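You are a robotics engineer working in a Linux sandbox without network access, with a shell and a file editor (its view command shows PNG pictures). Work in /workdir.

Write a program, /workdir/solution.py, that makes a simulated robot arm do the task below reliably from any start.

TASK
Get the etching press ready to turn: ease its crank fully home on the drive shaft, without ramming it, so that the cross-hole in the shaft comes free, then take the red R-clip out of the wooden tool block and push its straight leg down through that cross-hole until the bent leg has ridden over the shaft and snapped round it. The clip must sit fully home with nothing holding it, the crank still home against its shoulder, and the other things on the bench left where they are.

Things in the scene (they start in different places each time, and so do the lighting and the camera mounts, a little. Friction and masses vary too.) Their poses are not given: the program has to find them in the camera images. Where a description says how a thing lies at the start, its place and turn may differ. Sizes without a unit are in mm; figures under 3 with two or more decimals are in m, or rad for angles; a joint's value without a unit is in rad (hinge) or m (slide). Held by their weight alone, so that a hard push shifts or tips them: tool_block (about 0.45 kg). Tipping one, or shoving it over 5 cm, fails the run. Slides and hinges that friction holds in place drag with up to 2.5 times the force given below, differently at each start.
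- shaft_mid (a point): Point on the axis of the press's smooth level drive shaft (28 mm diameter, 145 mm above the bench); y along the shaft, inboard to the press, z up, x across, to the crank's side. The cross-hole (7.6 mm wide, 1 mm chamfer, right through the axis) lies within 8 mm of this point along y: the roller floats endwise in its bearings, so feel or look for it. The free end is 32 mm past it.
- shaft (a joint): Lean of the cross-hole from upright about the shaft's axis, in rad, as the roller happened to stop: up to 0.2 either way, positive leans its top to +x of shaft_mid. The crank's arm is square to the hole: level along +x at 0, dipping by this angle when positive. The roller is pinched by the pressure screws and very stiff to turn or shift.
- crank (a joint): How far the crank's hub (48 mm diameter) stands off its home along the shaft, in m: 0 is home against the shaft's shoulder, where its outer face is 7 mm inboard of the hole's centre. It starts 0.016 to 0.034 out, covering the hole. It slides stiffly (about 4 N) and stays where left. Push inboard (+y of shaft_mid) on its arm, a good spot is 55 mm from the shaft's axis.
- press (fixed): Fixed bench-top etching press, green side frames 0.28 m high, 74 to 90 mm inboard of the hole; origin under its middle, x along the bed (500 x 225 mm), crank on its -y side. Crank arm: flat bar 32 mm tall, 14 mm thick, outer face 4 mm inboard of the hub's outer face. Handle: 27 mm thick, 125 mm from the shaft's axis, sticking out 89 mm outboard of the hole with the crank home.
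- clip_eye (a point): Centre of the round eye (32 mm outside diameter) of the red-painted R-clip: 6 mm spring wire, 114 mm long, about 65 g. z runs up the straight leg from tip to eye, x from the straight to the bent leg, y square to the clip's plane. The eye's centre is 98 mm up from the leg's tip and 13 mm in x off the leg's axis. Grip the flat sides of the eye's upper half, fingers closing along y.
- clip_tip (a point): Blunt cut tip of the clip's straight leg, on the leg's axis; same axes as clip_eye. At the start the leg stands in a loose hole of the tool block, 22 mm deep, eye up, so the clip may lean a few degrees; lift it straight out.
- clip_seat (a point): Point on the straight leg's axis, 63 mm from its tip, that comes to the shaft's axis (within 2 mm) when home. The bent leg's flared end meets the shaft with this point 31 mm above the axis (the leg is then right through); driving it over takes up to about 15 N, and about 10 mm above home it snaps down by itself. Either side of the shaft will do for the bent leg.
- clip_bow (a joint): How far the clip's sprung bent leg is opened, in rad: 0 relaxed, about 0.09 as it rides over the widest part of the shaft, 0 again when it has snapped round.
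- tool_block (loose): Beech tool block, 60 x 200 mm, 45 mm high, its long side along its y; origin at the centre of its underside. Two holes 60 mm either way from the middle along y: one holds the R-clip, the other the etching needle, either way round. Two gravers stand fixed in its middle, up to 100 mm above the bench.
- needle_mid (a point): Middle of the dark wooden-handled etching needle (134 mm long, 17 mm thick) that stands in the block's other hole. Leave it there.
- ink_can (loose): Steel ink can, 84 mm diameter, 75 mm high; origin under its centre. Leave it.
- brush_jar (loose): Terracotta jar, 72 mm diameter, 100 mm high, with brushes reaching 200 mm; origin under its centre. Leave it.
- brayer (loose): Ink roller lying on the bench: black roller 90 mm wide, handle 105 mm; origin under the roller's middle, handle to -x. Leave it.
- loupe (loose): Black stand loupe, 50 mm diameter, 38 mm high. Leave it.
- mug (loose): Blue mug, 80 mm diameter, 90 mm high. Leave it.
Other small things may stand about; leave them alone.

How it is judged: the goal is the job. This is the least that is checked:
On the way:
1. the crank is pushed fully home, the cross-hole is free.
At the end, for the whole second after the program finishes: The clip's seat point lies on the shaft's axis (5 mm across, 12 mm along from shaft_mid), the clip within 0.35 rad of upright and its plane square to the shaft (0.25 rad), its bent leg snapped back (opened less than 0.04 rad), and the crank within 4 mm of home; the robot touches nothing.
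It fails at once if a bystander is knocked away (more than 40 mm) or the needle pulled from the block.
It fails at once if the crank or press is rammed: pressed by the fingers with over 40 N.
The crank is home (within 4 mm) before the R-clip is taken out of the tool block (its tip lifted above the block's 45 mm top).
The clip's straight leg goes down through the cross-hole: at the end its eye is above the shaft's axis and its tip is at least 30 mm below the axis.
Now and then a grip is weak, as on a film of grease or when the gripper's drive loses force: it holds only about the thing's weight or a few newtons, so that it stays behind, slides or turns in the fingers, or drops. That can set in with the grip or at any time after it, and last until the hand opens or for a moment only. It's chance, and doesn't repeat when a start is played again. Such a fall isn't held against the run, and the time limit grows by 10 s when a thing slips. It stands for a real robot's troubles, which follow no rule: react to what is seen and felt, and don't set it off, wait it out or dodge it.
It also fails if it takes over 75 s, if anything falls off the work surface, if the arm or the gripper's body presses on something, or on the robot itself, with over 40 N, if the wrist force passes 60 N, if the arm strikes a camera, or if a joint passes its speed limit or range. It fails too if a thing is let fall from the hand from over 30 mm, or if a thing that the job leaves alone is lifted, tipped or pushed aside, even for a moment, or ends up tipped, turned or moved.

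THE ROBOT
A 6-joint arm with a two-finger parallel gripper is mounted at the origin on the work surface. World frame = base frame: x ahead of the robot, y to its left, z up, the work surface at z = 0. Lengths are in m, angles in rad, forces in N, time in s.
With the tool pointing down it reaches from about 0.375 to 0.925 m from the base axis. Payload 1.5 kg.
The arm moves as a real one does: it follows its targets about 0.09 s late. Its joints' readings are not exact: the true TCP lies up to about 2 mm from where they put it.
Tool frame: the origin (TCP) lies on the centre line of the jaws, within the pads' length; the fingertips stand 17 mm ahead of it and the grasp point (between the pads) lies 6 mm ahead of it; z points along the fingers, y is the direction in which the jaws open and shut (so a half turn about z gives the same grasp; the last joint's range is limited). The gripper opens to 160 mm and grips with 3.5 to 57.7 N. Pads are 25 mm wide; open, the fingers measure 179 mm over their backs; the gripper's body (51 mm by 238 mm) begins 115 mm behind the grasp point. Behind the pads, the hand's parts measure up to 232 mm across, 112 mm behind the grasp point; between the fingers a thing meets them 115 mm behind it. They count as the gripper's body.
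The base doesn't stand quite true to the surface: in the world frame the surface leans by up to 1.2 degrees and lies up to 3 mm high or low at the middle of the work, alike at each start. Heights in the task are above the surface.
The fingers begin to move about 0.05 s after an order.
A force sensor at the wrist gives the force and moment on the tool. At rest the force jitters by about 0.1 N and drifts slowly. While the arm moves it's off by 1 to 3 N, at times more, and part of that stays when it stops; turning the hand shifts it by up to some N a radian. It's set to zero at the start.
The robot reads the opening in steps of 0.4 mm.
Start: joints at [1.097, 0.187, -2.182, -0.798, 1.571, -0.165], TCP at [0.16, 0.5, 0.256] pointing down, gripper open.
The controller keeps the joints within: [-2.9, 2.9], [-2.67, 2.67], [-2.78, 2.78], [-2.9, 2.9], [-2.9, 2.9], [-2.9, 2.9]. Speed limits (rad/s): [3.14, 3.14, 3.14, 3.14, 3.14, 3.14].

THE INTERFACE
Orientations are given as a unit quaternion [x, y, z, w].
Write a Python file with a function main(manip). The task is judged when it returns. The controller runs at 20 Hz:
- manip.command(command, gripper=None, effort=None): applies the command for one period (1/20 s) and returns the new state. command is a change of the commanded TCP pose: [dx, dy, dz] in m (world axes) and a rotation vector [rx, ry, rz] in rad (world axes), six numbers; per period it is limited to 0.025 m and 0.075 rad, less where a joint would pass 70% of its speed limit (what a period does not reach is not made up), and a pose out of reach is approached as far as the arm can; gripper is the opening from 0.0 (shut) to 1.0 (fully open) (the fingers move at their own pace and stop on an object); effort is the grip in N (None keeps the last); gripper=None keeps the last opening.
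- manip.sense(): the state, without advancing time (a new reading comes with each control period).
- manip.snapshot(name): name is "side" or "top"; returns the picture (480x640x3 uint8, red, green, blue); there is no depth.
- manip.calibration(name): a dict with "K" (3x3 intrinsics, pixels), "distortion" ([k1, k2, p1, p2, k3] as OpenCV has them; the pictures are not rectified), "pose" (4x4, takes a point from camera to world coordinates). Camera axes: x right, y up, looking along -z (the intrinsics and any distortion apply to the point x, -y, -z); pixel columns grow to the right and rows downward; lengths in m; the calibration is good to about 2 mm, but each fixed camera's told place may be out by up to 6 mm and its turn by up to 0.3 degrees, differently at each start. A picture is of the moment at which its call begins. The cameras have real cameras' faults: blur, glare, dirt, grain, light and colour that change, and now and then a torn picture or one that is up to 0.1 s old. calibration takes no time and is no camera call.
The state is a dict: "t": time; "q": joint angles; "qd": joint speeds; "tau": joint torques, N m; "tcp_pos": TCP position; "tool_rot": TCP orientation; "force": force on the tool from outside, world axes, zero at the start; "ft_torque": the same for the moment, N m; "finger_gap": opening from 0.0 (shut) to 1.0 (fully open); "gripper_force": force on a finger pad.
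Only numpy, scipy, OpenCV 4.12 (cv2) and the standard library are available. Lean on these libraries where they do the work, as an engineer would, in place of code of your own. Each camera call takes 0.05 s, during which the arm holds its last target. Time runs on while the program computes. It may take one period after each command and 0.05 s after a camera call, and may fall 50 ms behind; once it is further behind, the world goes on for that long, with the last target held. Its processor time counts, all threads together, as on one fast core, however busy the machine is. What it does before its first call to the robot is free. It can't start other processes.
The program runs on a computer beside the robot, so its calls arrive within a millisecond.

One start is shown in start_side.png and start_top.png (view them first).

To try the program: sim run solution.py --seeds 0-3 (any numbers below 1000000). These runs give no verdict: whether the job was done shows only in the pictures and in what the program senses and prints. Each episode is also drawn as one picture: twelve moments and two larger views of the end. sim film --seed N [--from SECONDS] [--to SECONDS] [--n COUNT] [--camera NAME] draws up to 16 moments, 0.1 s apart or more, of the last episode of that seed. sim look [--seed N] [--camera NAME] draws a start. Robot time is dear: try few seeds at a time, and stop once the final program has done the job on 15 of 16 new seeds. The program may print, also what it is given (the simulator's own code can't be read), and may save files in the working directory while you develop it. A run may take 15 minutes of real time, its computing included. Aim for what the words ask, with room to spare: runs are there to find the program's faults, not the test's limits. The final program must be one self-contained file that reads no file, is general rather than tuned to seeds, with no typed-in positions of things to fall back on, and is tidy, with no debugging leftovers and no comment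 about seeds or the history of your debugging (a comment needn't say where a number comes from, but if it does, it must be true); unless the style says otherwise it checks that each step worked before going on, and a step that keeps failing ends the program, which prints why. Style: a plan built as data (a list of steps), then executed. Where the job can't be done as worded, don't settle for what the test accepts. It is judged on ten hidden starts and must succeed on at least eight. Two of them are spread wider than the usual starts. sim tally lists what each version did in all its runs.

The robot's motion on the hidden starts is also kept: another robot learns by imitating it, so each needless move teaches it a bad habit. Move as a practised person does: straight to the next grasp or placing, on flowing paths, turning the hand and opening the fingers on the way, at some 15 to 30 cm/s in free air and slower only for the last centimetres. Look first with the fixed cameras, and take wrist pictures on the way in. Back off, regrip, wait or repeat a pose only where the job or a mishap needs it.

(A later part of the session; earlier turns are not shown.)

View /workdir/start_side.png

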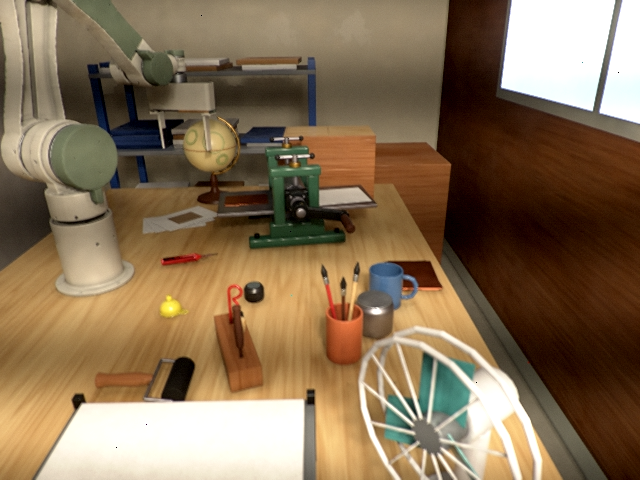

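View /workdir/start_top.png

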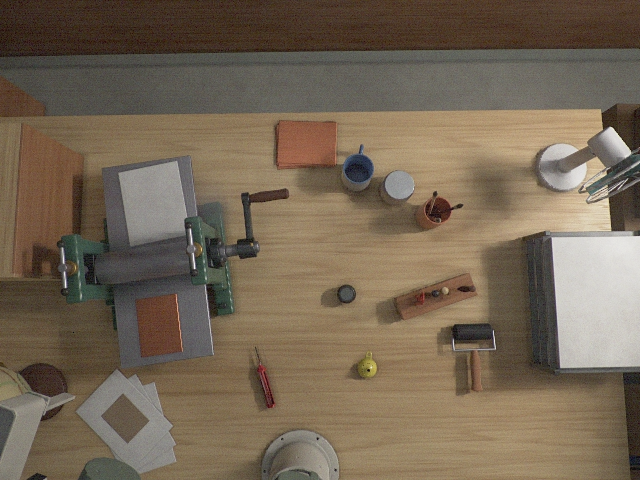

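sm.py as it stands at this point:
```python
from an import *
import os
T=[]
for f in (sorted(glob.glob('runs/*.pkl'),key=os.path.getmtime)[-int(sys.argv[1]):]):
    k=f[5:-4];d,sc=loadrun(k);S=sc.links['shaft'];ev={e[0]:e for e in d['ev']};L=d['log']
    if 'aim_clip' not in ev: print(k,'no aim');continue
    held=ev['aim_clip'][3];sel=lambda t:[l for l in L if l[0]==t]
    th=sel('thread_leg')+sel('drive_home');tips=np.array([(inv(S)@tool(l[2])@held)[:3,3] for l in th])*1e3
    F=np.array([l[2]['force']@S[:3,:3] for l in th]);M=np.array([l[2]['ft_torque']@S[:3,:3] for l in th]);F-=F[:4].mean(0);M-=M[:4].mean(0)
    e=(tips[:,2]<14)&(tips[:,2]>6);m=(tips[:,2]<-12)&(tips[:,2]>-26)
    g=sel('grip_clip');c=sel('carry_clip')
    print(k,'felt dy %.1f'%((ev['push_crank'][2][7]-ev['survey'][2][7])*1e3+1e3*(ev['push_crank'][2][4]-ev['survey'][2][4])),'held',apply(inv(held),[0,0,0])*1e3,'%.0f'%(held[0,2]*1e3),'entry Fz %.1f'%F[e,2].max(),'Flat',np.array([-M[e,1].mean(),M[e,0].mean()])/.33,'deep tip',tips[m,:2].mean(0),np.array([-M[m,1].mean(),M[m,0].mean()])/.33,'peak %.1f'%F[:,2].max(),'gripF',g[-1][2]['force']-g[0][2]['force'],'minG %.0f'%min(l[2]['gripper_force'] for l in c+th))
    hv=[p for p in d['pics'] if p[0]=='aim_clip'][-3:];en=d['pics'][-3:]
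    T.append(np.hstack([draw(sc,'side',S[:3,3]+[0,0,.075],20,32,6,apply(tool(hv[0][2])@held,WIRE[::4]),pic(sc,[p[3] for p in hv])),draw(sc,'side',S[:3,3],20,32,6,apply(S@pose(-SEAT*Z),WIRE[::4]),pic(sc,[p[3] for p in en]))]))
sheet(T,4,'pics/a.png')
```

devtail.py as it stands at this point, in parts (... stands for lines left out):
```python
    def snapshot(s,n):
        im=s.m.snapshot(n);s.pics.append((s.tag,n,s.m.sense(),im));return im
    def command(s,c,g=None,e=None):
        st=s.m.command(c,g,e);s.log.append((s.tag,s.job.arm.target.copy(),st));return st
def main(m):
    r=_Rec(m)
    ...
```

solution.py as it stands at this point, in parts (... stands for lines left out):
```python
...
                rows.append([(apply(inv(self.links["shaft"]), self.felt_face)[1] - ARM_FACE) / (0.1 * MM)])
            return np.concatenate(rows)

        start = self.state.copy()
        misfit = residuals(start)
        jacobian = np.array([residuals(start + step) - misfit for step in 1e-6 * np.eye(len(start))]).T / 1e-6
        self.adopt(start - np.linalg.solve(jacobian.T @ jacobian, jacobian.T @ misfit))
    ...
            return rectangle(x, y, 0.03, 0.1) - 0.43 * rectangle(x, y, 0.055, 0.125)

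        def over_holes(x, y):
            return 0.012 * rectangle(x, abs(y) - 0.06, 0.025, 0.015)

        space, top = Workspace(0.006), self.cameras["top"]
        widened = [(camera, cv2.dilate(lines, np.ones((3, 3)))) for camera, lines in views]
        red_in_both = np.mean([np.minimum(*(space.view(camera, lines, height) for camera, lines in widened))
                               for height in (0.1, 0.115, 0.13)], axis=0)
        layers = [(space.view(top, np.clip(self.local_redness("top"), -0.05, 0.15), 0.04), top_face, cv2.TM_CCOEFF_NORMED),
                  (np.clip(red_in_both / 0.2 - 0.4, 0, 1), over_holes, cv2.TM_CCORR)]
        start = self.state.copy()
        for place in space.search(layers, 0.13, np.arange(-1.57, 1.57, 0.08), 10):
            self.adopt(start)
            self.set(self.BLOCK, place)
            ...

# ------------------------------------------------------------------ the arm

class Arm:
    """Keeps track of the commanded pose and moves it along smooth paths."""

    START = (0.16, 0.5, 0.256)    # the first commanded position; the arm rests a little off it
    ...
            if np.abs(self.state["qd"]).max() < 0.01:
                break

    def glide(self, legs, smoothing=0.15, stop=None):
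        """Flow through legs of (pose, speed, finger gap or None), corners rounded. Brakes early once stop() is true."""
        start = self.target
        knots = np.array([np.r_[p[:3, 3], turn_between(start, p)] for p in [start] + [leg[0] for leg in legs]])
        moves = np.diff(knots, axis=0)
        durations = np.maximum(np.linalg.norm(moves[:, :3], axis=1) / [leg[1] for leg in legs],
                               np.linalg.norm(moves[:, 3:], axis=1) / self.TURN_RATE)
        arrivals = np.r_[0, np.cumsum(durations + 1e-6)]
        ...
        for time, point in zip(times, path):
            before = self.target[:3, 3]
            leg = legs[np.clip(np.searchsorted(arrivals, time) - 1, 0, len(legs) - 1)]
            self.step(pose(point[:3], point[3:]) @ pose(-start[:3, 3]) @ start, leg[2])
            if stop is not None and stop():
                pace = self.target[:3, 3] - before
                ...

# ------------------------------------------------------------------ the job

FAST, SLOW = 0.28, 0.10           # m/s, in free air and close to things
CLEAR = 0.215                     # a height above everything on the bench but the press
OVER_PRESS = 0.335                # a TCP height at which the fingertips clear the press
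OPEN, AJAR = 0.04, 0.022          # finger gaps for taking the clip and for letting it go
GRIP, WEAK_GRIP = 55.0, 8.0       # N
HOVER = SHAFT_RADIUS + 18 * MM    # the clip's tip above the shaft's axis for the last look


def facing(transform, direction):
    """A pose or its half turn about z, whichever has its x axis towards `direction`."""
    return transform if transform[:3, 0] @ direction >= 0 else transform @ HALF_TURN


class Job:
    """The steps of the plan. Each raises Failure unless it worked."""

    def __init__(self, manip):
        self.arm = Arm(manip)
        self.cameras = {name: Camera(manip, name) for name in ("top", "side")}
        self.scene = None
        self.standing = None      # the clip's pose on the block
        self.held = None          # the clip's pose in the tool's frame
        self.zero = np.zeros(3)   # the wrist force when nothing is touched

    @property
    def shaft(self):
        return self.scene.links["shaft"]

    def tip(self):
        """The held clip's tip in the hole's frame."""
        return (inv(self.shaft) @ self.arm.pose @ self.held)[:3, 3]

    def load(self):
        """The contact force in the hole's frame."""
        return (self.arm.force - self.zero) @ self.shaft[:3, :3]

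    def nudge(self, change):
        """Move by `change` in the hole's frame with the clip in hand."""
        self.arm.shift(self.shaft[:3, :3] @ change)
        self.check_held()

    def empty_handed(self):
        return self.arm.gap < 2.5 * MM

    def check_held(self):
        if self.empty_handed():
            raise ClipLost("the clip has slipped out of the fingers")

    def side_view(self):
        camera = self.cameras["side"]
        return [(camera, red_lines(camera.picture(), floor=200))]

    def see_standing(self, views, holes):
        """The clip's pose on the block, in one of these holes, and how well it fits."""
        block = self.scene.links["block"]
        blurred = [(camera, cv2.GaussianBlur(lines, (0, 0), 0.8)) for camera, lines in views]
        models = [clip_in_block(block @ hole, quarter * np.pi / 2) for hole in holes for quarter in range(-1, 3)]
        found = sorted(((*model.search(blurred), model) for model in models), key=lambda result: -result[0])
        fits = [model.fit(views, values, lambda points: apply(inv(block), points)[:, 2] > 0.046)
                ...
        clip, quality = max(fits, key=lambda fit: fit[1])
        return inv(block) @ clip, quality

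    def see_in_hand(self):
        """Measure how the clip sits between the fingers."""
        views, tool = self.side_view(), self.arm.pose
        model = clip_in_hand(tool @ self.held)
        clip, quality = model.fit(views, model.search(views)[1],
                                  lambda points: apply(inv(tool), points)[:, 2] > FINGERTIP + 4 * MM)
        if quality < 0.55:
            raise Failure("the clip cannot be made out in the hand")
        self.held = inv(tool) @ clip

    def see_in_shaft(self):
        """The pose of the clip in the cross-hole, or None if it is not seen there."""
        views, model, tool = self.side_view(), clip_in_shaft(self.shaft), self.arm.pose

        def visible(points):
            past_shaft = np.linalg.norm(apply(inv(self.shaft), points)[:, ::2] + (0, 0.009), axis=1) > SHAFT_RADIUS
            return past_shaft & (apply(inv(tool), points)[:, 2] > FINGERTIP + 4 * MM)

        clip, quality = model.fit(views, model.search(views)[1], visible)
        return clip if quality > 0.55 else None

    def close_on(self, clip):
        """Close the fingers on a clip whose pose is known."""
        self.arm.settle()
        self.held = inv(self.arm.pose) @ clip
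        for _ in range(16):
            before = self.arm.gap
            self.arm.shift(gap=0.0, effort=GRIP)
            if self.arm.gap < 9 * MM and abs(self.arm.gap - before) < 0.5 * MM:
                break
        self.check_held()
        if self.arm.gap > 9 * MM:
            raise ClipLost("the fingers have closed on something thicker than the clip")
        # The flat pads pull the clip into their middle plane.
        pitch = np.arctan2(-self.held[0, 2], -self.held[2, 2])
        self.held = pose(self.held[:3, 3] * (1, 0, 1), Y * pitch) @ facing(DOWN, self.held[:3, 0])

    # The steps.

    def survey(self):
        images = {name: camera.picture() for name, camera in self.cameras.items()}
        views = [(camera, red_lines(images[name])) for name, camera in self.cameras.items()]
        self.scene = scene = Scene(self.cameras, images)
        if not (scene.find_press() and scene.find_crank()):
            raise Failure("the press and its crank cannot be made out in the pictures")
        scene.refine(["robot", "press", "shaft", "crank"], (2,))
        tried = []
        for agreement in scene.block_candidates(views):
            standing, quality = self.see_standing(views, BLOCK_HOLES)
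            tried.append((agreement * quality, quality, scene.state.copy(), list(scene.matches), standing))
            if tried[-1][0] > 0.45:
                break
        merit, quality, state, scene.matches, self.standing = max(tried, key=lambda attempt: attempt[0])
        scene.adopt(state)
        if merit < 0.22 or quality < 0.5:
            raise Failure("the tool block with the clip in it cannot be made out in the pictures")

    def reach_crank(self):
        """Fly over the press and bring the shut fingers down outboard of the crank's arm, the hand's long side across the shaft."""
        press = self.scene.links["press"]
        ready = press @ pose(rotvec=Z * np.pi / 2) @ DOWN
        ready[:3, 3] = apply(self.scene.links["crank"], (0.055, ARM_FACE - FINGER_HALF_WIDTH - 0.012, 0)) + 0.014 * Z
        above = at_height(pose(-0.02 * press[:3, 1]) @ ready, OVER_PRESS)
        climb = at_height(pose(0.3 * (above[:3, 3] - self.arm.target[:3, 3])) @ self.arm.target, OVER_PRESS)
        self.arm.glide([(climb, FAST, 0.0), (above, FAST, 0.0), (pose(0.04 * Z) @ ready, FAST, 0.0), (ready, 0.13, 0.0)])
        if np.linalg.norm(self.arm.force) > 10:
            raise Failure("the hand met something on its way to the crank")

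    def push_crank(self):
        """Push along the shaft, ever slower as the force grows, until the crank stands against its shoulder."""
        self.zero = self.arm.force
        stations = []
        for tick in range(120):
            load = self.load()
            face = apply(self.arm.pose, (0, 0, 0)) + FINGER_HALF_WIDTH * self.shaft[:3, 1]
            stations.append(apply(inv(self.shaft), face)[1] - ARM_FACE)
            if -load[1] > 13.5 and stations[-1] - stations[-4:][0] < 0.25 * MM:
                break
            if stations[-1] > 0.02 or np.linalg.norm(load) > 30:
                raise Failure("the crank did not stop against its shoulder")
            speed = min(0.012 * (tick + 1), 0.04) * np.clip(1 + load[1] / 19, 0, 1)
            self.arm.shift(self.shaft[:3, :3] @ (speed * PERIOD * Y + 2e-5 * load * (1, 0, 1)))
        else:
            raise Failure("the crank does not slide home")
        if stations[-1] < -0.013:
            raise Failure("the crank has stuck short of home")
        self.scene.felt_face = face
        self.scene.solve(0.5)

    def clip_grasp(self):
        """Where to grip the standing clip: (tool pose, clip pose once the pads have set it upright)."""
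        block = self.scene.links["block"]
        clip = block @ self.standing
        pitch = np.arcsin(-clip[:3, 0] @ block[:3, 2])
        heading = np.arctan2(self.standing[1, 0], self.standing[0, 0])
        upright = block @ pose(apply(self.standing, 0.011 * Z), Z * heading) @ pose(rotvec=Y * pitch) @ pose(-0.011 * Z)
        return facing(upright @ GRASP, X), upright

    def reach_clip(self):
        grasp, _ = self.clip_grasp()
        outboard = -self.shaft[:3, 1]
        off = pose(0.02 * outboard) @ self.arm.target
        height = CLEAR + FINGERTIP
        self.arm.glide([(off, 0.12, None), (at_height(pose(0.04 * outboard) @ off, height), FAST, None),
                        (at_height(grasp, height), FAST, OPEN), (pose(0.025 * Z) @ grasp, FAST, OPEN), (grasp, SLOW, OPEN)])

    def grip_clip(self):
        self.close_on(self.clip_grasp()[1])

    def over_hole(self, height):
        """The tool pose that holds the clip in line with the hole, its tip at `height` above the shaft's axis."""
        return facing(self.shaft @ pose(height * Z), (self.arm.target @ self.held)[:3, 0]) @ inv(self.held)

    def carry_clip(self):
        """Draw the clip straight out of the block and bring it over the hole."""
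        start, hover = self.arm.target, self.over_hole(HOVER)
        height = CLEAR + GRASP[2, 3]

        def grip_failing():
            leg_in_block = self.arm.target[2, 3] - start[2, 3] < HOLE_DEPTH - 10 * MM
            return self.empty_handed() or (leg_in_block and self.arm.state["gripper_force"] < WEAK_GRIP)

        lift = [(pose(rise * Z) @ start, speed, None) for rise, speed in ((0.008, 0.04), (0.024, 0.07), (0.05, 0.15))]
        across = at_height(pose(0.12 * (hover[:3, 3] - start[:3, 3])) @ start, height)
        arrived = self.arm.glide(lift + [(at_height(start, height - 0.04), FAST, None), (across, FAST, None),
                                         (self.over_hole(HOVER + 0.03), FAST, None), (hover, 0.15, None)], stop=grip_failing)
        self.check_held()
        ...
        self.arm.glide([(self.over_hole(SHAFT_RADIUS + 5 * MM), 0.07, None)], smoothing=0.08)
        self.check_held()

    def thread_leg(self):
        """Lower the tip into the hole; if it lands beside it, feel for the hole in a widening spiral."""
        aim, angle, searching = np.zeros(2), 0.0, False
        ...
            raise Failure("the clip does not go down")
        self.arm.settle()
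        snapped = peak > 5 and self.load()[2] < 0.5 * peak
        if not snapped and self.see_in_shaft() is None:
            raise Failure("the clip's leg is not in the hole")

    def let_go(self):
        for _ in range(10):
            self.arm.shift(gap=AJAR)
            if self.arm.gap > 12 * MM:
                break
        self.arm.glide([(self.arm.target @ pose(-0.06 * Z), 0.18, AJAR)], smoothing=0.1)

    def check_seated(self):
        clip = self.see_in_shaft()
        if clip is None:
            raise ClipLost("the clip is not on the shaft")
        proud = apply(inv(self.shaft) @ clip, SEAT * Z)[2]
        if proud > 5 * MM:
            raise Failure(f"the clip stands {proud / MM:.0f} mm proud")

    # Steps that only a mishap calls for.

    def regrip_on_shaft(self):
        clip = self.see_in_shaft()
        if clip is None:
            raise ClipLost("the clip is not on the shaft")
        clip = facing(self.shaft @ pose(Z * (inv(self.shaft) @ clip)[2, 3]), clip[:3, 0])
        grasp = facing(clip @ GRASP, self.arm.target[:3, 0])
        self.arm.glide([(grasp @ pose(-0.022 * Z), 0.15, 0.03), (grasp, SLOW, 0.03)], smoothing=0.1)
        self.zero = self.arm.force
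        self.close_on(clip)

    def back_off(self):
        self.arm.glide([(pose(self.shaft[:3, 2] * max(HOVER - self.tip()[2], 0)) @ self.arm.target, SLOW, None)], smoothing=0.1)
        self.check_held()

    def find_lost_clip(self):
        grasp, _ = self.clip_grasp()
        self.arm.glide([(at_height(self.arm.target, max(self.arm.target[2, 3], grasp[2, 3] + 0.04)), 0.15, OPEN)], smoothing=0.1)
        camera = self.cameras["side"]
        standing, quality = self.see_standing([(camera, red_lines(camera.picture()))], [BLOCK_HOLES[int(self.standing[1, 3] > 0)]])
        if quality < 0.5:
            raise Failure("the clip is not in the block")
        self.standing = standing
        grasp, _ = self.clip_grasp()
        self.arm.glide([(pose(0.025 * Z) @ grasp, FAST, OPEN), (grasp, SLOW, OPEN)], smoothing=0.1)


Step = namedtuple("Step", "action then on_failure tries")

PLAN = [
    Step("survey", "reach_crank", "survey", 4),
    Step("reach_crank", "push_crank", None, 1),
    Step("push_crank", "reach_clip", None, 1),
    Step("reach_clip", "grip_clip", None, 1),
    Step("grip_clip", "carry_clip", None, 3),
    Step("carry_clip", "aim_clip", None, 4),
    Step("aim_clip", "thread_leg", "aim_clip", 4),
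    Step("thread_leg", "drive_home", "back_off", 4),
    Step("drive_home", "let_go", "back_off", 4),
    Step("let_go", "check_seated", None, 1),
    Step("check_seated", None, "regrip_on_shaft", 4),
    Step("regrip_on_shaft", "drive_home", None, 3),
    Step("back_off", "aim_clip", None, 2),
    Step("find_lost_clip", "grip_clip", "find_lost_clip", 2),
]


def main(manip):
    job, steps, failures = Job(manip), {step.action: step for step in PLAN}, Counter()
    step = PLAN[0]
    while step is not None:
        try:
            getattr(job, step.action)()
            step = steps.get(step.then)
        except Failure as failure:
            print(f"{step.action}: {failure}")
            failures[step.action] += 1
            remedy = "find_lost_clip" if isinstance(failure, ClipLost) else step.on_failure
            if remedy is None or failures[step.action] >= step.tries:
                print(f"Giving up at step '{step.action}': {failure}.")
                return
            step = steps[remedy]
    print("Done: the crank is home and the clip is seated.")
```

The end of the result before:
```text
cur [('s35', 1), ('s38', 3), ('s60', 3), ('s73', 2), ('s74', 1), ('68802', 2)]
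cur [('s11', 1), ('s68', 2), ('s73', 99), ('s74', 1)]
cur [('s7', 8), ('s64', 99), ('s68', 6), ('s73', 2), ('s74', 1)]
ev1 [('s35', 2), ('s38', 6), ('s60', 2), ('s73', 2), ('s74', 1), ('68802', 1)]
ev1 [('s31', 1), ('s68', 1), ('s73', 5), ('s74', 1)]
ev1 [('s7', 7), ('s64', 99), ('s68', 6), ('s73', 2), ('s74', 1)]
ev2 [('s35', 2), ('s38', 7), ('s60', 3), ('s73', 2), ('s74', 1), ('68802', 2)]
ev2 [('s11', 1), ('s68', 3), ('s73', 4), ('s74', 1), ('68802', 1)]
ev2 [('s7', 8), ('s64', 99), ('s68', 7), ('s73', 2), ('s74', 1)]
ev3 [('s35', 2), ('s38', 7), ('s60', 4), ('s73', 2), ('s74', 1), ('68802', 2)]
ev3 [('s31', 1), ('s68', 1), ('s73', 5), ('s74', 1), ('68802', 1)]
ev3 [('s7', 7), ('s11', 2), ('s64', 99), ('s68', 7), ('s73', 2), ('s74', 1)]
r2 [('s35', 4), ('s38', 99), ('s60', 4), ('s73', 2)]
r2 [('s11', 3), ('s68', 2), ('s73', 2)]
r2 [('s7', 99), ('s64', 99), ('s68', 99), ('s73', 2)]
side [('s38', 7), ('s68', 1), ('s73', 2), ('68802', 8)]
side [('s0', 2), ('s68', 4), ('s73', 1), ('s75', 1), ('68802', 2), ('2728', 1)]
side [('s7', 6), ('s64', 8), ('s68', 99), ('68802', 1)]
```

```bash
cd /workdir; python3 - <<'E'
s=open('solution.py').read()
a=s.index("        space, top = Workspace(0.006)");b=s.index("        start = self.state.copy()\n        for place")
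s=s[:a]+'''        space = Workspace(0.006)
        top, side = (space.view(camera, np.clip(self.local_redness(name), -0.05, 0.15), 0.04)
                     for name, camera in self.cameras.items())
        widened = [(camera, cv2.dilate(lines, np.ones((3, 3)))) for camera, lines in views]
        red_in_both = np.mean([np.sqrt(np.multiply(*(space.view(camera, lines, height) for camera, lines in widened)))
                               for height in (0.1, 0.115, 0.13)], axis=0)
        stands_out = np.clip((red_in_both - cv2.blur(red_in_both, (21, 21))) / 0.15 - 0.15, 0, 1)
        layers = [(top + 0.25 * side, top_face, cv2.TM_CCOEFF_NORMED), (stands_out, over_holes, cv2.TM_CCORR)]
'''+s[b:]
s=s.replace("0.012 * rectangle(x, abs(y) - 0.06","0.008 * rectangle(x, abs(y) - 0.06").replace("np.arange(-1.57, 1.57, 0.08), 10)","np.arange(-1.57, 1.57, 0.08), 14)")
# legs as named tuples, light grip
s=s.replace('''class Arm:
''','''Leg = namedtuple("Leg", "pose speed gap effort", defaults=(None, None))


class Arm:
''')
s=s.replace('''"""Flow through legs of (pose, speed, finger gap or None), corners rounded. Brakes early once stop() is true."""''','''"""Flow through the legs with rounded corners. Brakes, and returns False, once stop() is true."""''')
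s=s.replace("[leg[0] for leg in legs]","[leg.pose for leg in legs]").replace("[leg[1] for leg in legs]","[leg.speed for leg in legs]").replace("@ start, leg[2])","@ start, leg.gap, leg.effort)")
a=s.index("FAST, SLOW = ")
s=s[:a]+'''FAST, SLOW = 0.28, 0.10           # m/s, in free air and close to things
CLEAR = 0.215                     # a height above everything on the bench but the press
OVER_PRESS = 0.335                # a TCP height at which the fingertips clear the press
OPEN, AJAR = 0.04, 0.022          # finger gaps for taking the clip and for letting it go
FIRM, LIGHT, FAILING = 55, 14, 6  # grips in N
HOVER = SHAFT_RADIUS + 18 * MM    # the clip's tip above the shaft's axis for the last look
SEEN = 0.5                        # correlation above which a fitted clip is believed


def facing(transform, direction):
    """A pose or its half turn about z, whichever has its x axis towards `direction`."""
    return transform if transform[:3, 0] @ direction >= 0 else transform @ HALF_TURN


class Job:
    """The steps of the plan. Each raises Failure unless it worked."""

    def __init__(self, manip):
        self.arm = Arm(manip)
        self.cameras = {name: Camera(manip, name) for name in ("top", "side")}
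        self.scene = None
        self.standing = None      # the clip's pose on the block
        self.threaded = None      # the clip's pose as last seen in the shaft
        self.held = None          # the clip's pose in the tool's frame
        self.zero = np.zeros(3)   # the wrist force when nothing is touched

    # Feeling.

    @property
    def shaft(self):
        return self.scene.links["shaft"]

    def tip(self):
        """The held clip's tip in the hole's frame."""
        return (inv(self.shaft) @ self.arm.pose @ self.held)[:3, 3]

    def load(self):
        """The contact force in the hole's frame."""
        return (self.arm.force - self.zero) @ self.shaft[:3, :3]

    def empty_handed(self):
        return self.arm.gap < 2.5 * MM

    def check_held(self):
        if self.empty_handed():
            raise ClipLost("the clip has slipped out of the fingers")

    # Seeing.

    def side_view(self, floor=200):
        camera = self.cameras["side"]
        return [(camera, red_lines(camera.picture(), floor))]

    def past_fingers(self, points):
        return apply(inv(self.arm.pose), points)[:, 2] > FINGERTIP + 4 * MM

'''+s[s.index("    def see_standing"):s.index("    def see_in_hand")]+'''    def see_in_hand(self):
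        """Measure how the clip sits between the fingers."""
        views, tool = self.side_view(), self.arm.pose
        model = clip_in_hand(tool @ self.held)
        clip, quality = model.fit(views, model.search(views)[1], self.past_fingers)
        if quality < SEEN:
            raise Failure("the clip cannot be made out in the hand")
        self.held = inv(tool) @ clip

    def see_in_shaft(self):
        """Look for the clip in the cross-hole. Returns whether it is there."""
        def visible(points):
            behind_shaft_end = np.linalg.norm(apply(inv(self.shaft), points)[:, ::2] + (0, 0.009), axis=1) < SHAFT_RADIUS
            return self.past_fingers(points) & ~behind_shaft_end

        views, model = self.side_view(), clip_in_shaft(self.shaft)
        clip, quality = model.fit(views, model.search(views)[1], visible)
        self.threaded = clip if quality > SEEN else None
        return self.threaded is not None

    # Moving.

    def nudge(self, change):
        """Move by `change` in the hole's frame with the clip in hand."""
        self.arm.shift(self.shaft[:3, :3] @ change)
        self.check_held()

    def close_on(self, clip, effort):
        """Close the fingers on the flat sides of a clip whose pose is known."""
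        self.arm.settle()
        held = inv(self.arm.pose) @ clip
        pitch = np.arctan2(-held[0, 2], -held[2, 2])
        self.held = pose(held[:3, 3] * (1, 0, 1), Y * pitch) @ facing(DOWN, held[:3, 0])    # the pads centre it
        gap = self.arm.close(effort)
        self.check_held()
        if gap > 10 * MM:
            raise ClipLost("the fingers have closed on something thicker than the clip")

    def block_grasp(self):
        """Where to grip the standing clip: (tool pose, clip pose once the pads have set it upright)."""
        pitch = np.arcsin(-self.standing[2, 0])
        heading = np.arctan2(self.standing[1, 0], self.standing[0, 0])
        mid_hole = HOLE_DEPTH / 2 * Z
        upright = (self.scene.links["block"] @ pose(apply(self.standing, mid_hole), Z * heading)
                   @ pose(rotvec=Y * pitch) @ pose(-mid_hole))
        return facing(upright @ GRASP, X), upright

    def over_hole(self, height):
        """The tool pose that holds the clip in line with the hole, its tip at `height` above the shaft's axis."""
        return facing(self.shaft @ pose(height * Z), (self.arm.target @ self.held)[:3, 0]) @ inv(self.held)

    # The steps.

'''+s[s.index("    def survey(self)"):s.index("    def reach_crank")].replace("quality < 0.5","quality < SEEN")+'''    def reach_crank(self):
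        """Bring the shut fingers down outboard of the crank's arm, the hand's long side across the shaft."""
        press, start = self.scene.links["press"], self.arm.target
        ready = press @ pose(rotvec=Z * np.pi / 2) @ DOWN
        ready[:3, 3] = apply(self.scene.links["crank"], (0.055, ARM_FACE - FINGER_HALF_WIDTH - 0.011, 0)) + 0.014 * Z
        above = at_height(pose(-0.02 * press[:3, 1]) @ ready, OVER_PRESS)
        climb = at_height(pose(0.3 * (above[:3, 3] - start[:3, 3])) @ start, OVER_PRESS)
        legs = [Leg(climb, FAST, 0.0), Leg(above, FAST), Leg(pose(0.04 * Z) @ ready, FAST), Leg(ready, 0.13)]
        if not self.arm.glide(legs, stop=lambda: np.linalg.norm(self.arm.force) > 10):
            raise Failure("the hand met something on its way to the crank")

    def push_crank(self):
        """Push along the shaft, ever slower as the force grows, until the crank stands against its shoulder."""
        self.zero = self.arm.force
        stations = []
        for tick in range(140):
            load = self.load()
            face = self.arm.pose[:3, 3] + FINGER_HALF_WIDTH * self.shaft[:3, 1]
            stations.append(apply(inv(self.shaft), face)[1] - ARM_FACE)
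            near_home = stations[-1] > -0.012
            if near_home and -load[1] > 13.5 and np.ptp(stations[-4:]) < 0.25 * MM:
                self.scene.felt_face = face
                self.scene.solve(0.5)
                return
            if stations[-1] > 0.02 or np.linalg.norm(load) > 30:
                raise Failure("the crank did not stop against its shoulder")
            speed = min(0.012 * (tick + 1), 0.04) * np.clip(1 + load[1] / 20, 0, 1)
            self.arm.shift(self.shaft[:3, :3] @ (speed * PERIOD * Y + 2e-5 * load * (1, 0, 1)))
        raise Failure("the crank does not slide home")

    def reach_clip(self):
        grasp, _ = self.block_grasp()
        outboard, height = -self.shaft[:3, 1], CLEAR + FINGERTIP
        off = pose(0.022 * outboard) @ self.arm.target
        self.arm.glide([Leg(off, 0.12), Leg(at_height(pose(0.04 * outboard) @ off, height), FAST),
                        Leg(at_height(grasp, height), FAST, OPEN), Leg(pose(0.025 * Z) @ grasp, FAST), Leg(grasp, SLOW)])

    def grip_clip(self):
        """A light grip lets the clip square itself up between the pads, and spares the block."""
        self.close_on(self.block_grasp()[1], LIGHT)

    def carry_clip(self):
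        """Draw the clip straight out of the block, tighten the grip and bring it over the hole."""
        start, hover, height = self.arm.target, self.over_hole(HOVER), CLEAR + GRASP[2, 3]

        def grip_failing():
            leg_in_block = self.arm.target[2, 3] - start[2, 3] < HOLE_DEPTH / 2
            return self.empty_handed() or (leg_in_block and self.arm.state["gripper_force"] < FAILING)

        legs = [Leg(pose(rise * Z) @ start, speed) for rise, speed in ((0.008, 0.04), (0.024, 0.07), (0.05, 0.15))]
        legs += [Leg(at_height(start, height - 0.04), FAST, effort=FIRM),
                 Leg(at_height(pose(0.12 * (hover[:3, 3] - start[:3, 3])) @ start, height), FAST, effort=FIRM),
                 Leg(self.over_hole(HOVER + 0.03), FAST), Leg(hover, 0.15)]
        arrived = self.arm.glide(legs, stop=grip_failing)
        self.check_held()
        if not arrived:
            self.arm.glide([Leg(pose(2 * MM * Z) @ start, 0.05)], smoothing=0.08)
            raise ClipLost("the grip is too weak to carry the clip")

    def aim_clip(self):
        self.arm.settle()
        self.check_held()
        self.see_in_hand()
        self.zero = self.arm.force
        self.arm.glide([Leg(self.over_hole(SHAFT_RADIUS + 5 * MM), 0.06)], smoothing=0.1)
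        self.check_held()

'''+s[s.index("    def thread_leg"):s.index("    def let_go")].replace("and self.see_in_shaft() is None","and not self.see_in_shaft()")+'''    def let_go(self):
        gap = self.arm.gap + AJAR - 6 * MM
        for _ in range(10):
            self.arm.shift(gap=gap)
            if self.arm.gap > gap - 10 * MM:
                break
        self.arm.glide([Leg(self.arm.target @ pose(-0.06 * Z), 0.18)], smoothing=0.1)

    def check_seated(self):
        if not self.see_in_shaft():
            raise ClipLost("the clip is not on the shaft")
        proud = apply(inv(self.shaft) @ self.threaded, SEAT * Z)[2]
        if proud > 5 * MM:
            raise Failure(f"the clip stands {proud / MM:.0f} mm proud")

    # Steps that only a mishap calls for.

    def back_off(self):
        rise = max(HOVER - self.tip()[2], 0)
        self.arm.glide([Leg(pose(rise * self.shaft[:3, 2]) @ self.arm.target, SLOW)], smoothing=0.1)
        self.check_held()

    def uncover(self):
        """Open the hand and raise it, if it is low enough to hide the clip."""
        rise = np.clip(0.26 - self.arm.target[2, 3], 0, 0.045)
        self.arm.glide([Leg(pose(rise * Z) @ self.arm.target, 0.15, 0.03)], smoothing=0.1)

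    def find_in_block(self):
        standing, quality = self.see_standing(self.side_view(floor=30), [BLOCK_HOLES[int(self.standing[1, 3] > 0)]])
        if quality < 0.6:
            raise Failure("the clip is not in the block")
        self.standing = standing
        self.arm.glide(self.approach(self.block_grasp()[0], OPEN), smoothing=0.12)

    def find_on_shaft(self):
        if not self.see_in_shaft():
            raise Failure("the clip is not on the shaft")

    def regrip_on_shaft(self):
        clip = facing(self.shaft @ pose(Z * (inv(self.shaft) @ self.threaded)[2, 3]), self.threaded[:3, 0])
        self.arm.glide(self.approach(facing(clip @ GRASP, X), 0.03), smoothing=0.12)
        self.zero = self.arm.force
        self.close_on(clip, FIRM)

    def approach(self, grasp, gap):
        """Legs that end by moving along the fingers to a grasp, by way of a safe height if it is not close by."""
        start, before = self.arm.target, grasp @ pose(-0.025 * Z)
        legs = [Leg(before, FAST, gap), Leg(grasp, SLOW, gap)]
        if np.linalg.norm((grasp - start)[:2, 3]) < 0.03 and np.linalg.norm(turn_between(start, grasp)) < 0.5:
            return legs
        return [Leg(at_height(start, OVER_PRESS), FAST, gap), Leg(at_height(grasp @ pose(-0.06 * Z), OVER_PRESS), FAST),
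                Leg(grasp @ pose(-0.06 * Z), FAST)] + legs


# Each step names the next one, and the one to go to if it fails (None: give up). A lost clip leads to "uncover".
Step = namedtuple("Step", "action then on_failure tries")

PLAN = [
    Step("survey", "reach_crank", "survey", 4),
    Step("reach_crank", "push_crank", None, 1),
    Step("push_crank", "reach_clip", None, 1),
    Step("reach_clip", "grip_clip", None, 1),
    Step("grip_clip", "carry_clip", None, 3),
    Step("carry_clip", "aim_clip", None, 4),
    Step("aim_clip", "thread_leg", "aim_clip", 4),
    Step("thread_leg", "drive_home", "back_off", 4),
    Step("drive_home", "let_go", "back_off", 4),
    Step("let_go", "check_seated", None, 1),
    Step("check_seated", None, "regrip_on_shaft", 4),

    Step("back_off", "aim_clip", None, 2),
    Step("uncover", "find_in_block", None, 1),
    Step("find_in_block", "grip_clip", "find_on_shaft", 4),
    Step("find_on_shaft", "check_seated", None, 4),
    Step("regrip_on_shaft", "drive_home", None, 3),
]


'''+s[s.index("def main(manip)"):].replace("find_lost_clip","uncover")
s=s.replace('''    def glide(self''','''    def close(self, effort):
        """Close the fingers until they stop. Returns the gap."""
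        for tick in range(20):
            before = self.gap
            self.shift(gap=0.0, effort=effort)
            if tick > 2 and abs(self.gap - before) < 0.5 * MM:
                break
        return self.gap

    def glide(self''')
open('solution.py','w').write(s)
s=open('devtail.py').read()
s=s.replace("        st=s.m.command(c,g,e);","""        s.n[s.tag]=s.n.get(s.tag,0)+1
        if g is not None: s.g=g
        if e is not None: s.e=e
        g,e=s.g,s.e
        for kind,tag,t0,dur in INJECT:
            if s.tag==tag and s.n[tag]==t0: s.f=[kind,dur]
        if s.f and s.f[1]>0 and not (s.g or 0)>.02:
            s.f[1]-=1
            if s.f[0]=='weak':e=3.5
            else:g=s.f[0]
        else: s.f=None
        st=s.m.command(c,g,e);""").replace("s.ev=[]","s.ev=[];s.n={};s.f=None;s.g=None;s.e=None")
open('devtail.py','w').write(s)
E
cat > dev.sh <<'E'
(cat solution.py; echo "INJECT=[$2]"; cat devtail.py) > dev.py; sim run dev.py --seeds $1 | grep -v -e printed
E
export OPENBLAS_NUM_THREADS=1; for i in 1 2 3; do python3 t9.py $i > o$i.txt & done; wait; cat o[123].txt | cut -c1-200; for s in 13 20 22 25 27 31; do sh dev.sh $s-$s; done; python3 sm.py 6
```

```text
data/s5.pkl [ 0.  -0.1 -0.3  0.6  0.3  0.4 -0.6 -7.5] [69.  85.8 80.  84.8 83.8 92.4] [70.1 74.9 76.7 84.8 77.  79.2] 3 3 0.33 0.32
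data/s43.pkl [-0.9  0.2 -0.7  5.6 -1.7  1.9 -0.5 -3. ] [76.2 88.  84.4 84.2 71.4 86.7] [70.6 79.6 81.2 82.3 54.9 82.8] 1 1 0.26 0.27
data/s52.pkl [-1.   0.1 -1.4  4.5 -0.9  0.1  0.  -0.1] [78.3 85.3 85.3 82.6 89.6 89.7] [77.5 78.  85.3 81.3 74.9 85.4] 2 3 0.28 0.29
data/s63.pkl [-0.  -1.   0.2  0.2  0.2 -0.3  0.9  0.4] [74.9 82.8 90.3 81.3 74.5 89.4] [75.5 77.3 90.6 78.  56.8 87.6] 2 2 0.29 0.30
data/s65.pkl [ 0.3 -0.2 -1.3 -3.4 -0.3 -1.2  0.3  3.3] [79.9 83.7 61.3 77.  62.  94. ] [78.4 77.1 60.  78.1 55.3 90.9] 2 2 0.31 0.32
data/s68.pkl [ 0.1  0.6  0.4 -0.9  1.2 -1.6 -0.3 -1.5] [82.5 84.4 97.  85.  62.7 87.1] [ 80.4  73.6 100.   82.1  50.6  82.1] 2 31 0.29 1.83
data/s72.pkl [ 0.6  0.5  0.4 -2.9  0.2 -0.4  1.  -2.3] [64.6 80.1 87.9 74.8 85.4 74.9] [63.4 69.8 93.9 76.5 69.1 73.4] 3 3 0.27 0.30
data/s73.pkl [ 0.2  0.9 -1.6 -3.7  0.5  0.  -0.2  1.8] [85.4 80.9 96.8 82.1 82.8 93.3] [86.2 70.4 96.7 80.2 71.6 90.9] 7 7 0.54 0.56
data/s74.pkl [-0.3  0.8  0.4 -5.8  0.4  0.9  1.3  1.3] [78.  85.6 83.3 84.7 88.6 93.2] [75.8 76.4 81.2 83.2 80.7 92.1] 1 4 0.26 0.39
runs/91033.pkl [-0.6  0.1 -0.3  5.6 -0.3  0.2  0.4  5.8] [63.2 88.4 90.3 77.7 91.1 91.1] [65.5 84.  93.1 77.2 75.5 87.4] 3 3 0.33 0.32
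runs/366.pkl [ 0.1  0.4 -0.9  2.   0.1 -0.1 -0.1 -1. ] [73.5 88.2 80.  76.8 68.5 88.1] [73.  83.2 83.3 77.3 55.6 86.8] 2 1 0.28 0.27
runs/68802.pkl [ 0.6 -0.6  0.7  3.4  0.3 -1.1 -0.6 -0. ] [69.2 86.  80.  83.1 66.8 83.3] [70.  74.6 76.7 82.6 60.1 77.2] 1 3 0.27 0.39
76 [0.5 0.8 1.  3.9 0.8 1.1 0.9 2.7] [63.  67.6 60.  72.3 50.6 67.3] [77.4 80.8 88.4 81.6 77.  85.3] 0.24184814299999857
data/s1.pkl [ 0.   0.6 -1.3  0.5  0.3  2.  -1.  -2.6] [71.4 75.6 63.3 81.  74.  75. ] [69.8 70.1 70.  81.7 69.8 69.2] 1 28 0.25 1.65
data/s5.pkl [ 0.4 -1.4 -1.1 -1.3 -0.7 -1.1 -1.1 -9.7] [69.  85.8 80.  84.8 83.8 92.4] [71.6 78.4 80.  84.9 76.6 90.2] 3 3 0.30 0.32
data/s37.pkl [-0.3 -1.4  0.7 -5.2  0.2 -4.6  0.9 -0.9] [75.8 81.6 67.7 82.9 81.7 94.2] [77.4 73.  87.1 87.5 71.7 86.8] 1 12 0.27 0.83
data/s40.pkl [-0.8  1.5 -0.4 10.   0.4  1.8 -1.9  0.2] [ 78.3  82.9 100.   81.6  76.5  79.3] [77.3 77.9 96.4 79.6 61.8 72.9] 1 32 0.27 1.87
data/s43.pkl [ 0.1  0.7  0.7 -2.9  0.4  1.6  0.4 -0.3] [76.2 88.  84.4 84.2 71.4 86.7] [74.8 75.2 84.4 83.7 55.4 84.7] 1 1 0.26 0.26
data/s44.pkl [-1.2  1.5 -1.5 -2.  -0.3  0.1 -1.1  0.2] [83.4 82.3 91.2 82.5 89.  92.2] [76.  68.9 91.2 82.1 73.  86.4] 1 10 0.26 0.78
data/s49.pkl [-0.3 -0.8  0.   4.7 -0.2 -0.5  0.5 -1.7] [ 76.5  85.7 100.   84.2  78.   93.7] [77.  74.5 96.8 83.2 56.5 89. ] 1 1 0.24 0.24
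data/s65.pkl [ 0.4 -0.4 -0.5 -5.8  1.3 -0.5  0.8  0.7] [79.9 83.7 61.3 77.  62.  94. ] [77.3 77.2 76.7 77.5 53.4 91.6] 2 2 0.33 0.33
data/s68.pkl [-0.4  2.3  0.7  5.2  0.9  0.2  2.4 -1.4] [82.5 84.4 97.  85.  62.7 87.1] [81.5 80.6 94.4 82.5 51.7 81.8] 2 34 0.28 1.91
data/s72.pkl [-0.2 -1.7  0.3 -1.8 -0.3 -2.3 -0.5 -0.2] [64.6 80.1 87.9 74.8 85.4 74.9] [63.5 73.4 87.9 76.9 74.  71. ] 3 3 0.32 0.33
data/s73.pkl [ 0.2  1.3 -0.5 -6.   1.3  0.1 -0.6  1.6] [85.4 80.9 96.8 82.1 82.8 93.3] [85.2 71.5 96.8 81.6 57.1 86.9] 7 29 0.59 1.79
data/s74.pkl [ 0.2  0.2  1.6 -3.2  0.7 -0.3  2.4  0.6] [78.  85.6 83.3 84.7 88.6 93.2] [73.5 74.7 75.8 83.7 75.7 90.4] 1 4 0.26 0.41
runs/91033.pkl [-0.6 -0.9 -0.6  3.8  0.2 -1.2  1.  -0. ] [63.2 88.4 90.3 77.7 91.1 91.1] [67.6 79.9 90.  77.2 70.4 88.7] 3 3 0.35 0.35
runs/36227.pkl [ 1.   0.4 -0.9 -1.9  1.5  0.6 -0.3  0. ] [70.7 89.8 87.1 85.1 82.3 74.8] [70.7 80.8 83.9 84.4 61.8 68.7] 1 34 0.28 1.89
runs/19998.pkl [-0.3 -1.   1.5 -5.1 -0.4 -0.5  1.  -5.8] [81.9 86.6 84.8 81.  81.2 86.7] [81.  75.8 84.4 76.  52.6 81.8] 1 37 0.26 2.05
76 [0.5 1.  0.9 4.1 0.8 1.4 1.  3.4] [63.  67.4 61.3 71.6 51.7 68.7] [77.2 80.8 88.5 81.4 76.5 85.2] 0.2591418279999971
data/s1.pkl 1 the tool block with the clip in it cannot be made out in the pictures 0.6336283185840708 0.8009478672985783 [np.float64(0.3609938421019163), np.float64(0.3250326195578294), np.float64(0.
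data/s5.pkl [ 1.1 -1.  -0.6 -2.6  0.4 -2.7  0.  -0.6] [69.  85.8 80.  84.8 83.8 92.4] [71.1 73.4 80.  86.3 75.1 88.3] 3 1 0.32 0.29
data/s43.pkl [ 0.2 -0.2  1.2  3.  -0.2  1.   0.2 -2.5] [76.2 88.  84.4 84.2 71.4 86.7] [74.3 82.8 84.4 86.1 56.7 86.1] 1 1 0.28 0.28
data/s49.pkl [ 0.6 -1.   0.7  5.9  0.2 -1.3  0.9  1.6] [ 76.5  85.7 100.   84.2  78.   93.7] [78.5 76.  97.  84.  55.1 89.8] 1 1 0.24 0.26
data/s65.pkl [-0.2 -0.3  0.3  2.1  0.  -0.3  0.2  1.7] [79.9 83.7 61.3 77.  62.  94. ] [81.9 76.1 58.1 80.6 46.6 94.2] 2 36 0.30 2.01
data/s68.pkl [ 0.7 -0.4 -0.5  3.   0.3 -1.1 -0.   0.6] [82.5 84.4 97.  85.  62.7 87.1] [72.  80.7 97.  83.5 49.8 85.3] 2 35 0.27 1.82
data/s71.pkl [-0.5 -0.4 -0.2  0.1 -0.6  0.7  0.7  0. ] [ 78.2  88.2 100.   84.5  95.3  84.4] [ 80.2  80.4 100.   83.1  82.2  82.1] 1 3 0.25 0.32
data/s72.pkl [-0.5 -0.8  0.5 -5.1 -0.9 -1.3  0.3  1. ] [64.6 80.1 87.9 74.8 85.4 74.9] [63.5 70.3 87.9 76.9 69.3 69.5] 3 3 0.29 0.31
data/s73.pkl [ 0.6 -1.6  0.3 -5.2 -0.  -2.2  1.4  0.3] [85.4 80.9 96.8 82.1 82.8 93.3] [84.9 74.6 96.8 79.6 61.6 90.6] 7 7 0.56 0.55
data/s74.pkl [-0.1  1.5  0.7 -0.   0.6  2.2  0.  -0.5] [78.  85.6 83.3 84.7 88.6 93.2] [77.3 77.5 76.7 85.1 80.2 92.2] 1 4 0.25 0.40
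runs/67746.pkl [ -0.5   0.9  -0.4 -10.1  -0.9   1.    0.4   0.8] [65.6 86.8 93.5 83.  77.6 74.5] [62.4 77.5 90.3 81.4 58.6 72.6] 2 33 0.28 1.80
runs/91033.pkl [-0.4  0.8 -1.3  2.9 -0.2  1.3  0.7  3. ] [63.2 88.4 90.3 77.7 91.1 91.1] [69.1 78.8 93.3 79.6 75.5 89.9] 3 3 0.35 0.34
runs/75664.pkl [-0.6 -0.2 -1.   0.9 -2.1  1.  -1.  -0. ] [80.4 76.6 90.3 87.8 73.4 83.8] [82.4 64.3 90.3 88.3 56.9 81.2] 1 2 0.27 0.31
runs/68802.pkl [ 0.1 -0.7  1.4 -2.2  0.4 -1.5  1.3 -0. ] [69.2 86.  80.  83.1 66.8 83.3] [68.7 72.2 83.3 80.6 50.8 77.7] 1 35 0.27 1.84
75 [0.5 1.  0.8 3.6 0.7 1.2 0.8 2.6] [62.4 64.3 58.1 72.1 46.6 66.9] [77.5 80.8 88.8 81.7 76.5 85.8] 0.263347140999997
seed 13: ran (19.11 s, 0.31 s of it while the program computed)
  peaks (forces smoothed over 0.04 s; joint_speed as a share of its limit): {'wrist_N': 16.1, 'joint_speed': 0.31}
    Done: the crank is home and the clip is seated.
    key 36227 survey@0.6 reach_cr@4.5 push_cra@6.4 reach_cl@9.9 grip_cli@10.3 carry_cl@12.9 aim_clip@13.9 thread_l@14.6 drive_ho@16.7 let_go@17.6 check_se@17.8
    ['survey 0.75', 'aim_clip 0.84', 'check_se 0.76']
seed 13 drawn, picture: /workdir/pics/film_90_13.png
1 run
seed 20: ran (18.91 s, 0.36 s of it while the program computed)
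  peaks (forces smoothed over 0.04 s; joint_speed as a share of its limit): {'wrist_N': 16.0, 'joint_speed': 0.24}
    Done: the crank is home and the clip is seated.
    key 17163 survey@0.6 reach_cr@4.6 push_cra@6.1 reach_cl@9.0 grip_cli@9.4 carry_cl@12.6 aim_clip@13.6 thread_l@14.4 drive_ho@16.5 let_go@17.4 check_se@17.6
    ['survey 0.93', 'survey 0.94', 'aim_clip 0.90', 'check_se 0.82']
seed 20 drawn, picture: /workdir/pics/film_91_20.png
1 run
seed 22: ran (19.62 s, 0.42 s of it while the program computed)
  peaks (forces smoothed over 0.04 s; joint_speed as a share of its limit): {'wrist_N': 16.39, 'joint_speed': 0.29}
    Done: the crank is home and the clip is seated.
    key 42285 survey@0.6 reach_cr@4.5 push_cra@6.6 reach_cl@9.9 grip_cli@10.3 carry_cl@13.3 aim_clip@14.3 thread_l@15.2 drive_ho@17.2 let_go@18.1 check_se@18.3
    ['survey 0.88', 'survey 0.85', 'aim_clip 0.89', 'check_se 0.85']
seed 22 drawn, picture: /workdir/pics/film_92_22.png
1 run
seed 25: ran (22.1 s, 0.35 s of it while the program computed)
  peaks (forces smoothed over 0.04 s; joint_speed as a share of its limit): {'wrist_N': 16.18, 'joint_speed': 0.32}
    carry_clip: the grip is too weak to carry the clip
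    Done: the crank is home and the clip is seated.
    key 68802 survey@0.6 reach_cr@4.4 push_cra@5.8 reach_cl@9.6 grip_cli@9.9 carry_cl@10.7 uncover@11.5 find_in_@12.6 grip_cli@12.9 carry_cl@15.8 aim_clip@16.8 thread_l@17.6 drive_ho@19.6 let_go@20.6 check_se@20.8
    ['survey 0.83', 'find_in_ 0.79', 'find_in_ 0.76', 'aim_clip 0.89', 'check_se 0.74']
seed 25 drawn, picture: /workdir/pics/film_93_25.png
1 run
seed 27: ran (19.69 s, 0.34 s of it while the program computed)
  peaks (forces smoothed over 0.04 s; joint_speed as a share of its limit): {'wrist_N': 18.39, 'joint_speed': 0.33}
    Done: the crank is home and the clip is seated.
    key 2728 survey@0.6 reach_cr@4.7 push_cra@6.3 reach_cl@9.5 grip_cli@9.9 carry_cl@13.4 aim_clip@14.4 thread_l@15.2 drive_ho@17.3 let_go@18.2 check_se@18.4
    ['survey 0.93', 'survey 0.93', 'aim_clip 0.87', 'check_se 0.77']
seed 27 drawn, picture: /workdir/pics/film_94_27.png
1 run
seed 31: ran (22.22 s, 0.38 s of it while the program computed)
  peaks (forces smoothed over 0.04 s; joint_speed as a share of its limit): {'wrist_N': 17.54, 'joint_speed': 0.33}
    carry_clip: the grip is too weak to carry the clip
    Done: the crank is home and the clip is seated.
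    key 11043 survey@0.6 reach_cr@4.4 push_cra@6.0 reach_cl@9.0 grip_cli@9.4 carry_cl@10.1 uncover@10.9 find_in_@12.1 grip_cli@12.5 carry_cl@15.8 aim_clip@16.8 thread_l@17.7 drive_ho@19.8 let_go@20.7 check_se@20.9
    ['survey 0.92', 'find_in_ 0.93', 'find_in_ 0.90', 'find_in_ 0.77', 'aim_clip 0.88', 'check_se 0.83']
seed 31 drawn, picture: /workdir/pics/film_95_31.png
1 run
36227 felt dy 0.1 held [ 12.9  -0.  112.8] -18 entry Fz -0.2 Flat [-0.  0.] deep tip [-0.1 -0.5] [-0.  0.] peak 13.5 gripF [-0.3  0.4  1.1] minG 14
17163 felt dy -3.0 held [ 11.2  -0.  112. ] -2 entry Fz 0.4 Flat [-0.1 -0.3] deep tip [-0.3 -0.7] [-0.  -0.5] peak 12.7 gripF [-0.5  0.8  1.6] minG 14
42285 felt dy 1.5 held [ 12.9  -0.  113. ] 3 entry Fz -0.0 Flat [-0. -0.] deep tip [-0.  -0.4] [ 0.  -0.3] peak 12.0 gripF [-0.2  0.8  1. ] minG 14
68802 felt dy -4.5 held [ 15.4  -0.  115.8] -98 entry Fz 0.1 Flat [ 0. -0.] deep tip [-0.  -0.3] [ 0. -0.] peak 14.0 gripF [0.2 0.2 0. ] minG 2
2728 felt dy -0.8 held [ 11.3  -0.  113. ] -6 entry Fz 0.1 Flat [-0. -0.] deep tip [-0.1  0.1] [-0.  -0.4] peak 15.5 gripF [-0.5  0.5  1.9] minG 14
11043 felt dy -0.5 held [ 10.8  -0.  112.3] 13 entry Fz 0.1 Flat [-0. -0.] deep tip [-0.1 -0.3] [-0. -0.] peak 15.5 gripF [0.2 0.2 0.4] minG 2
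```

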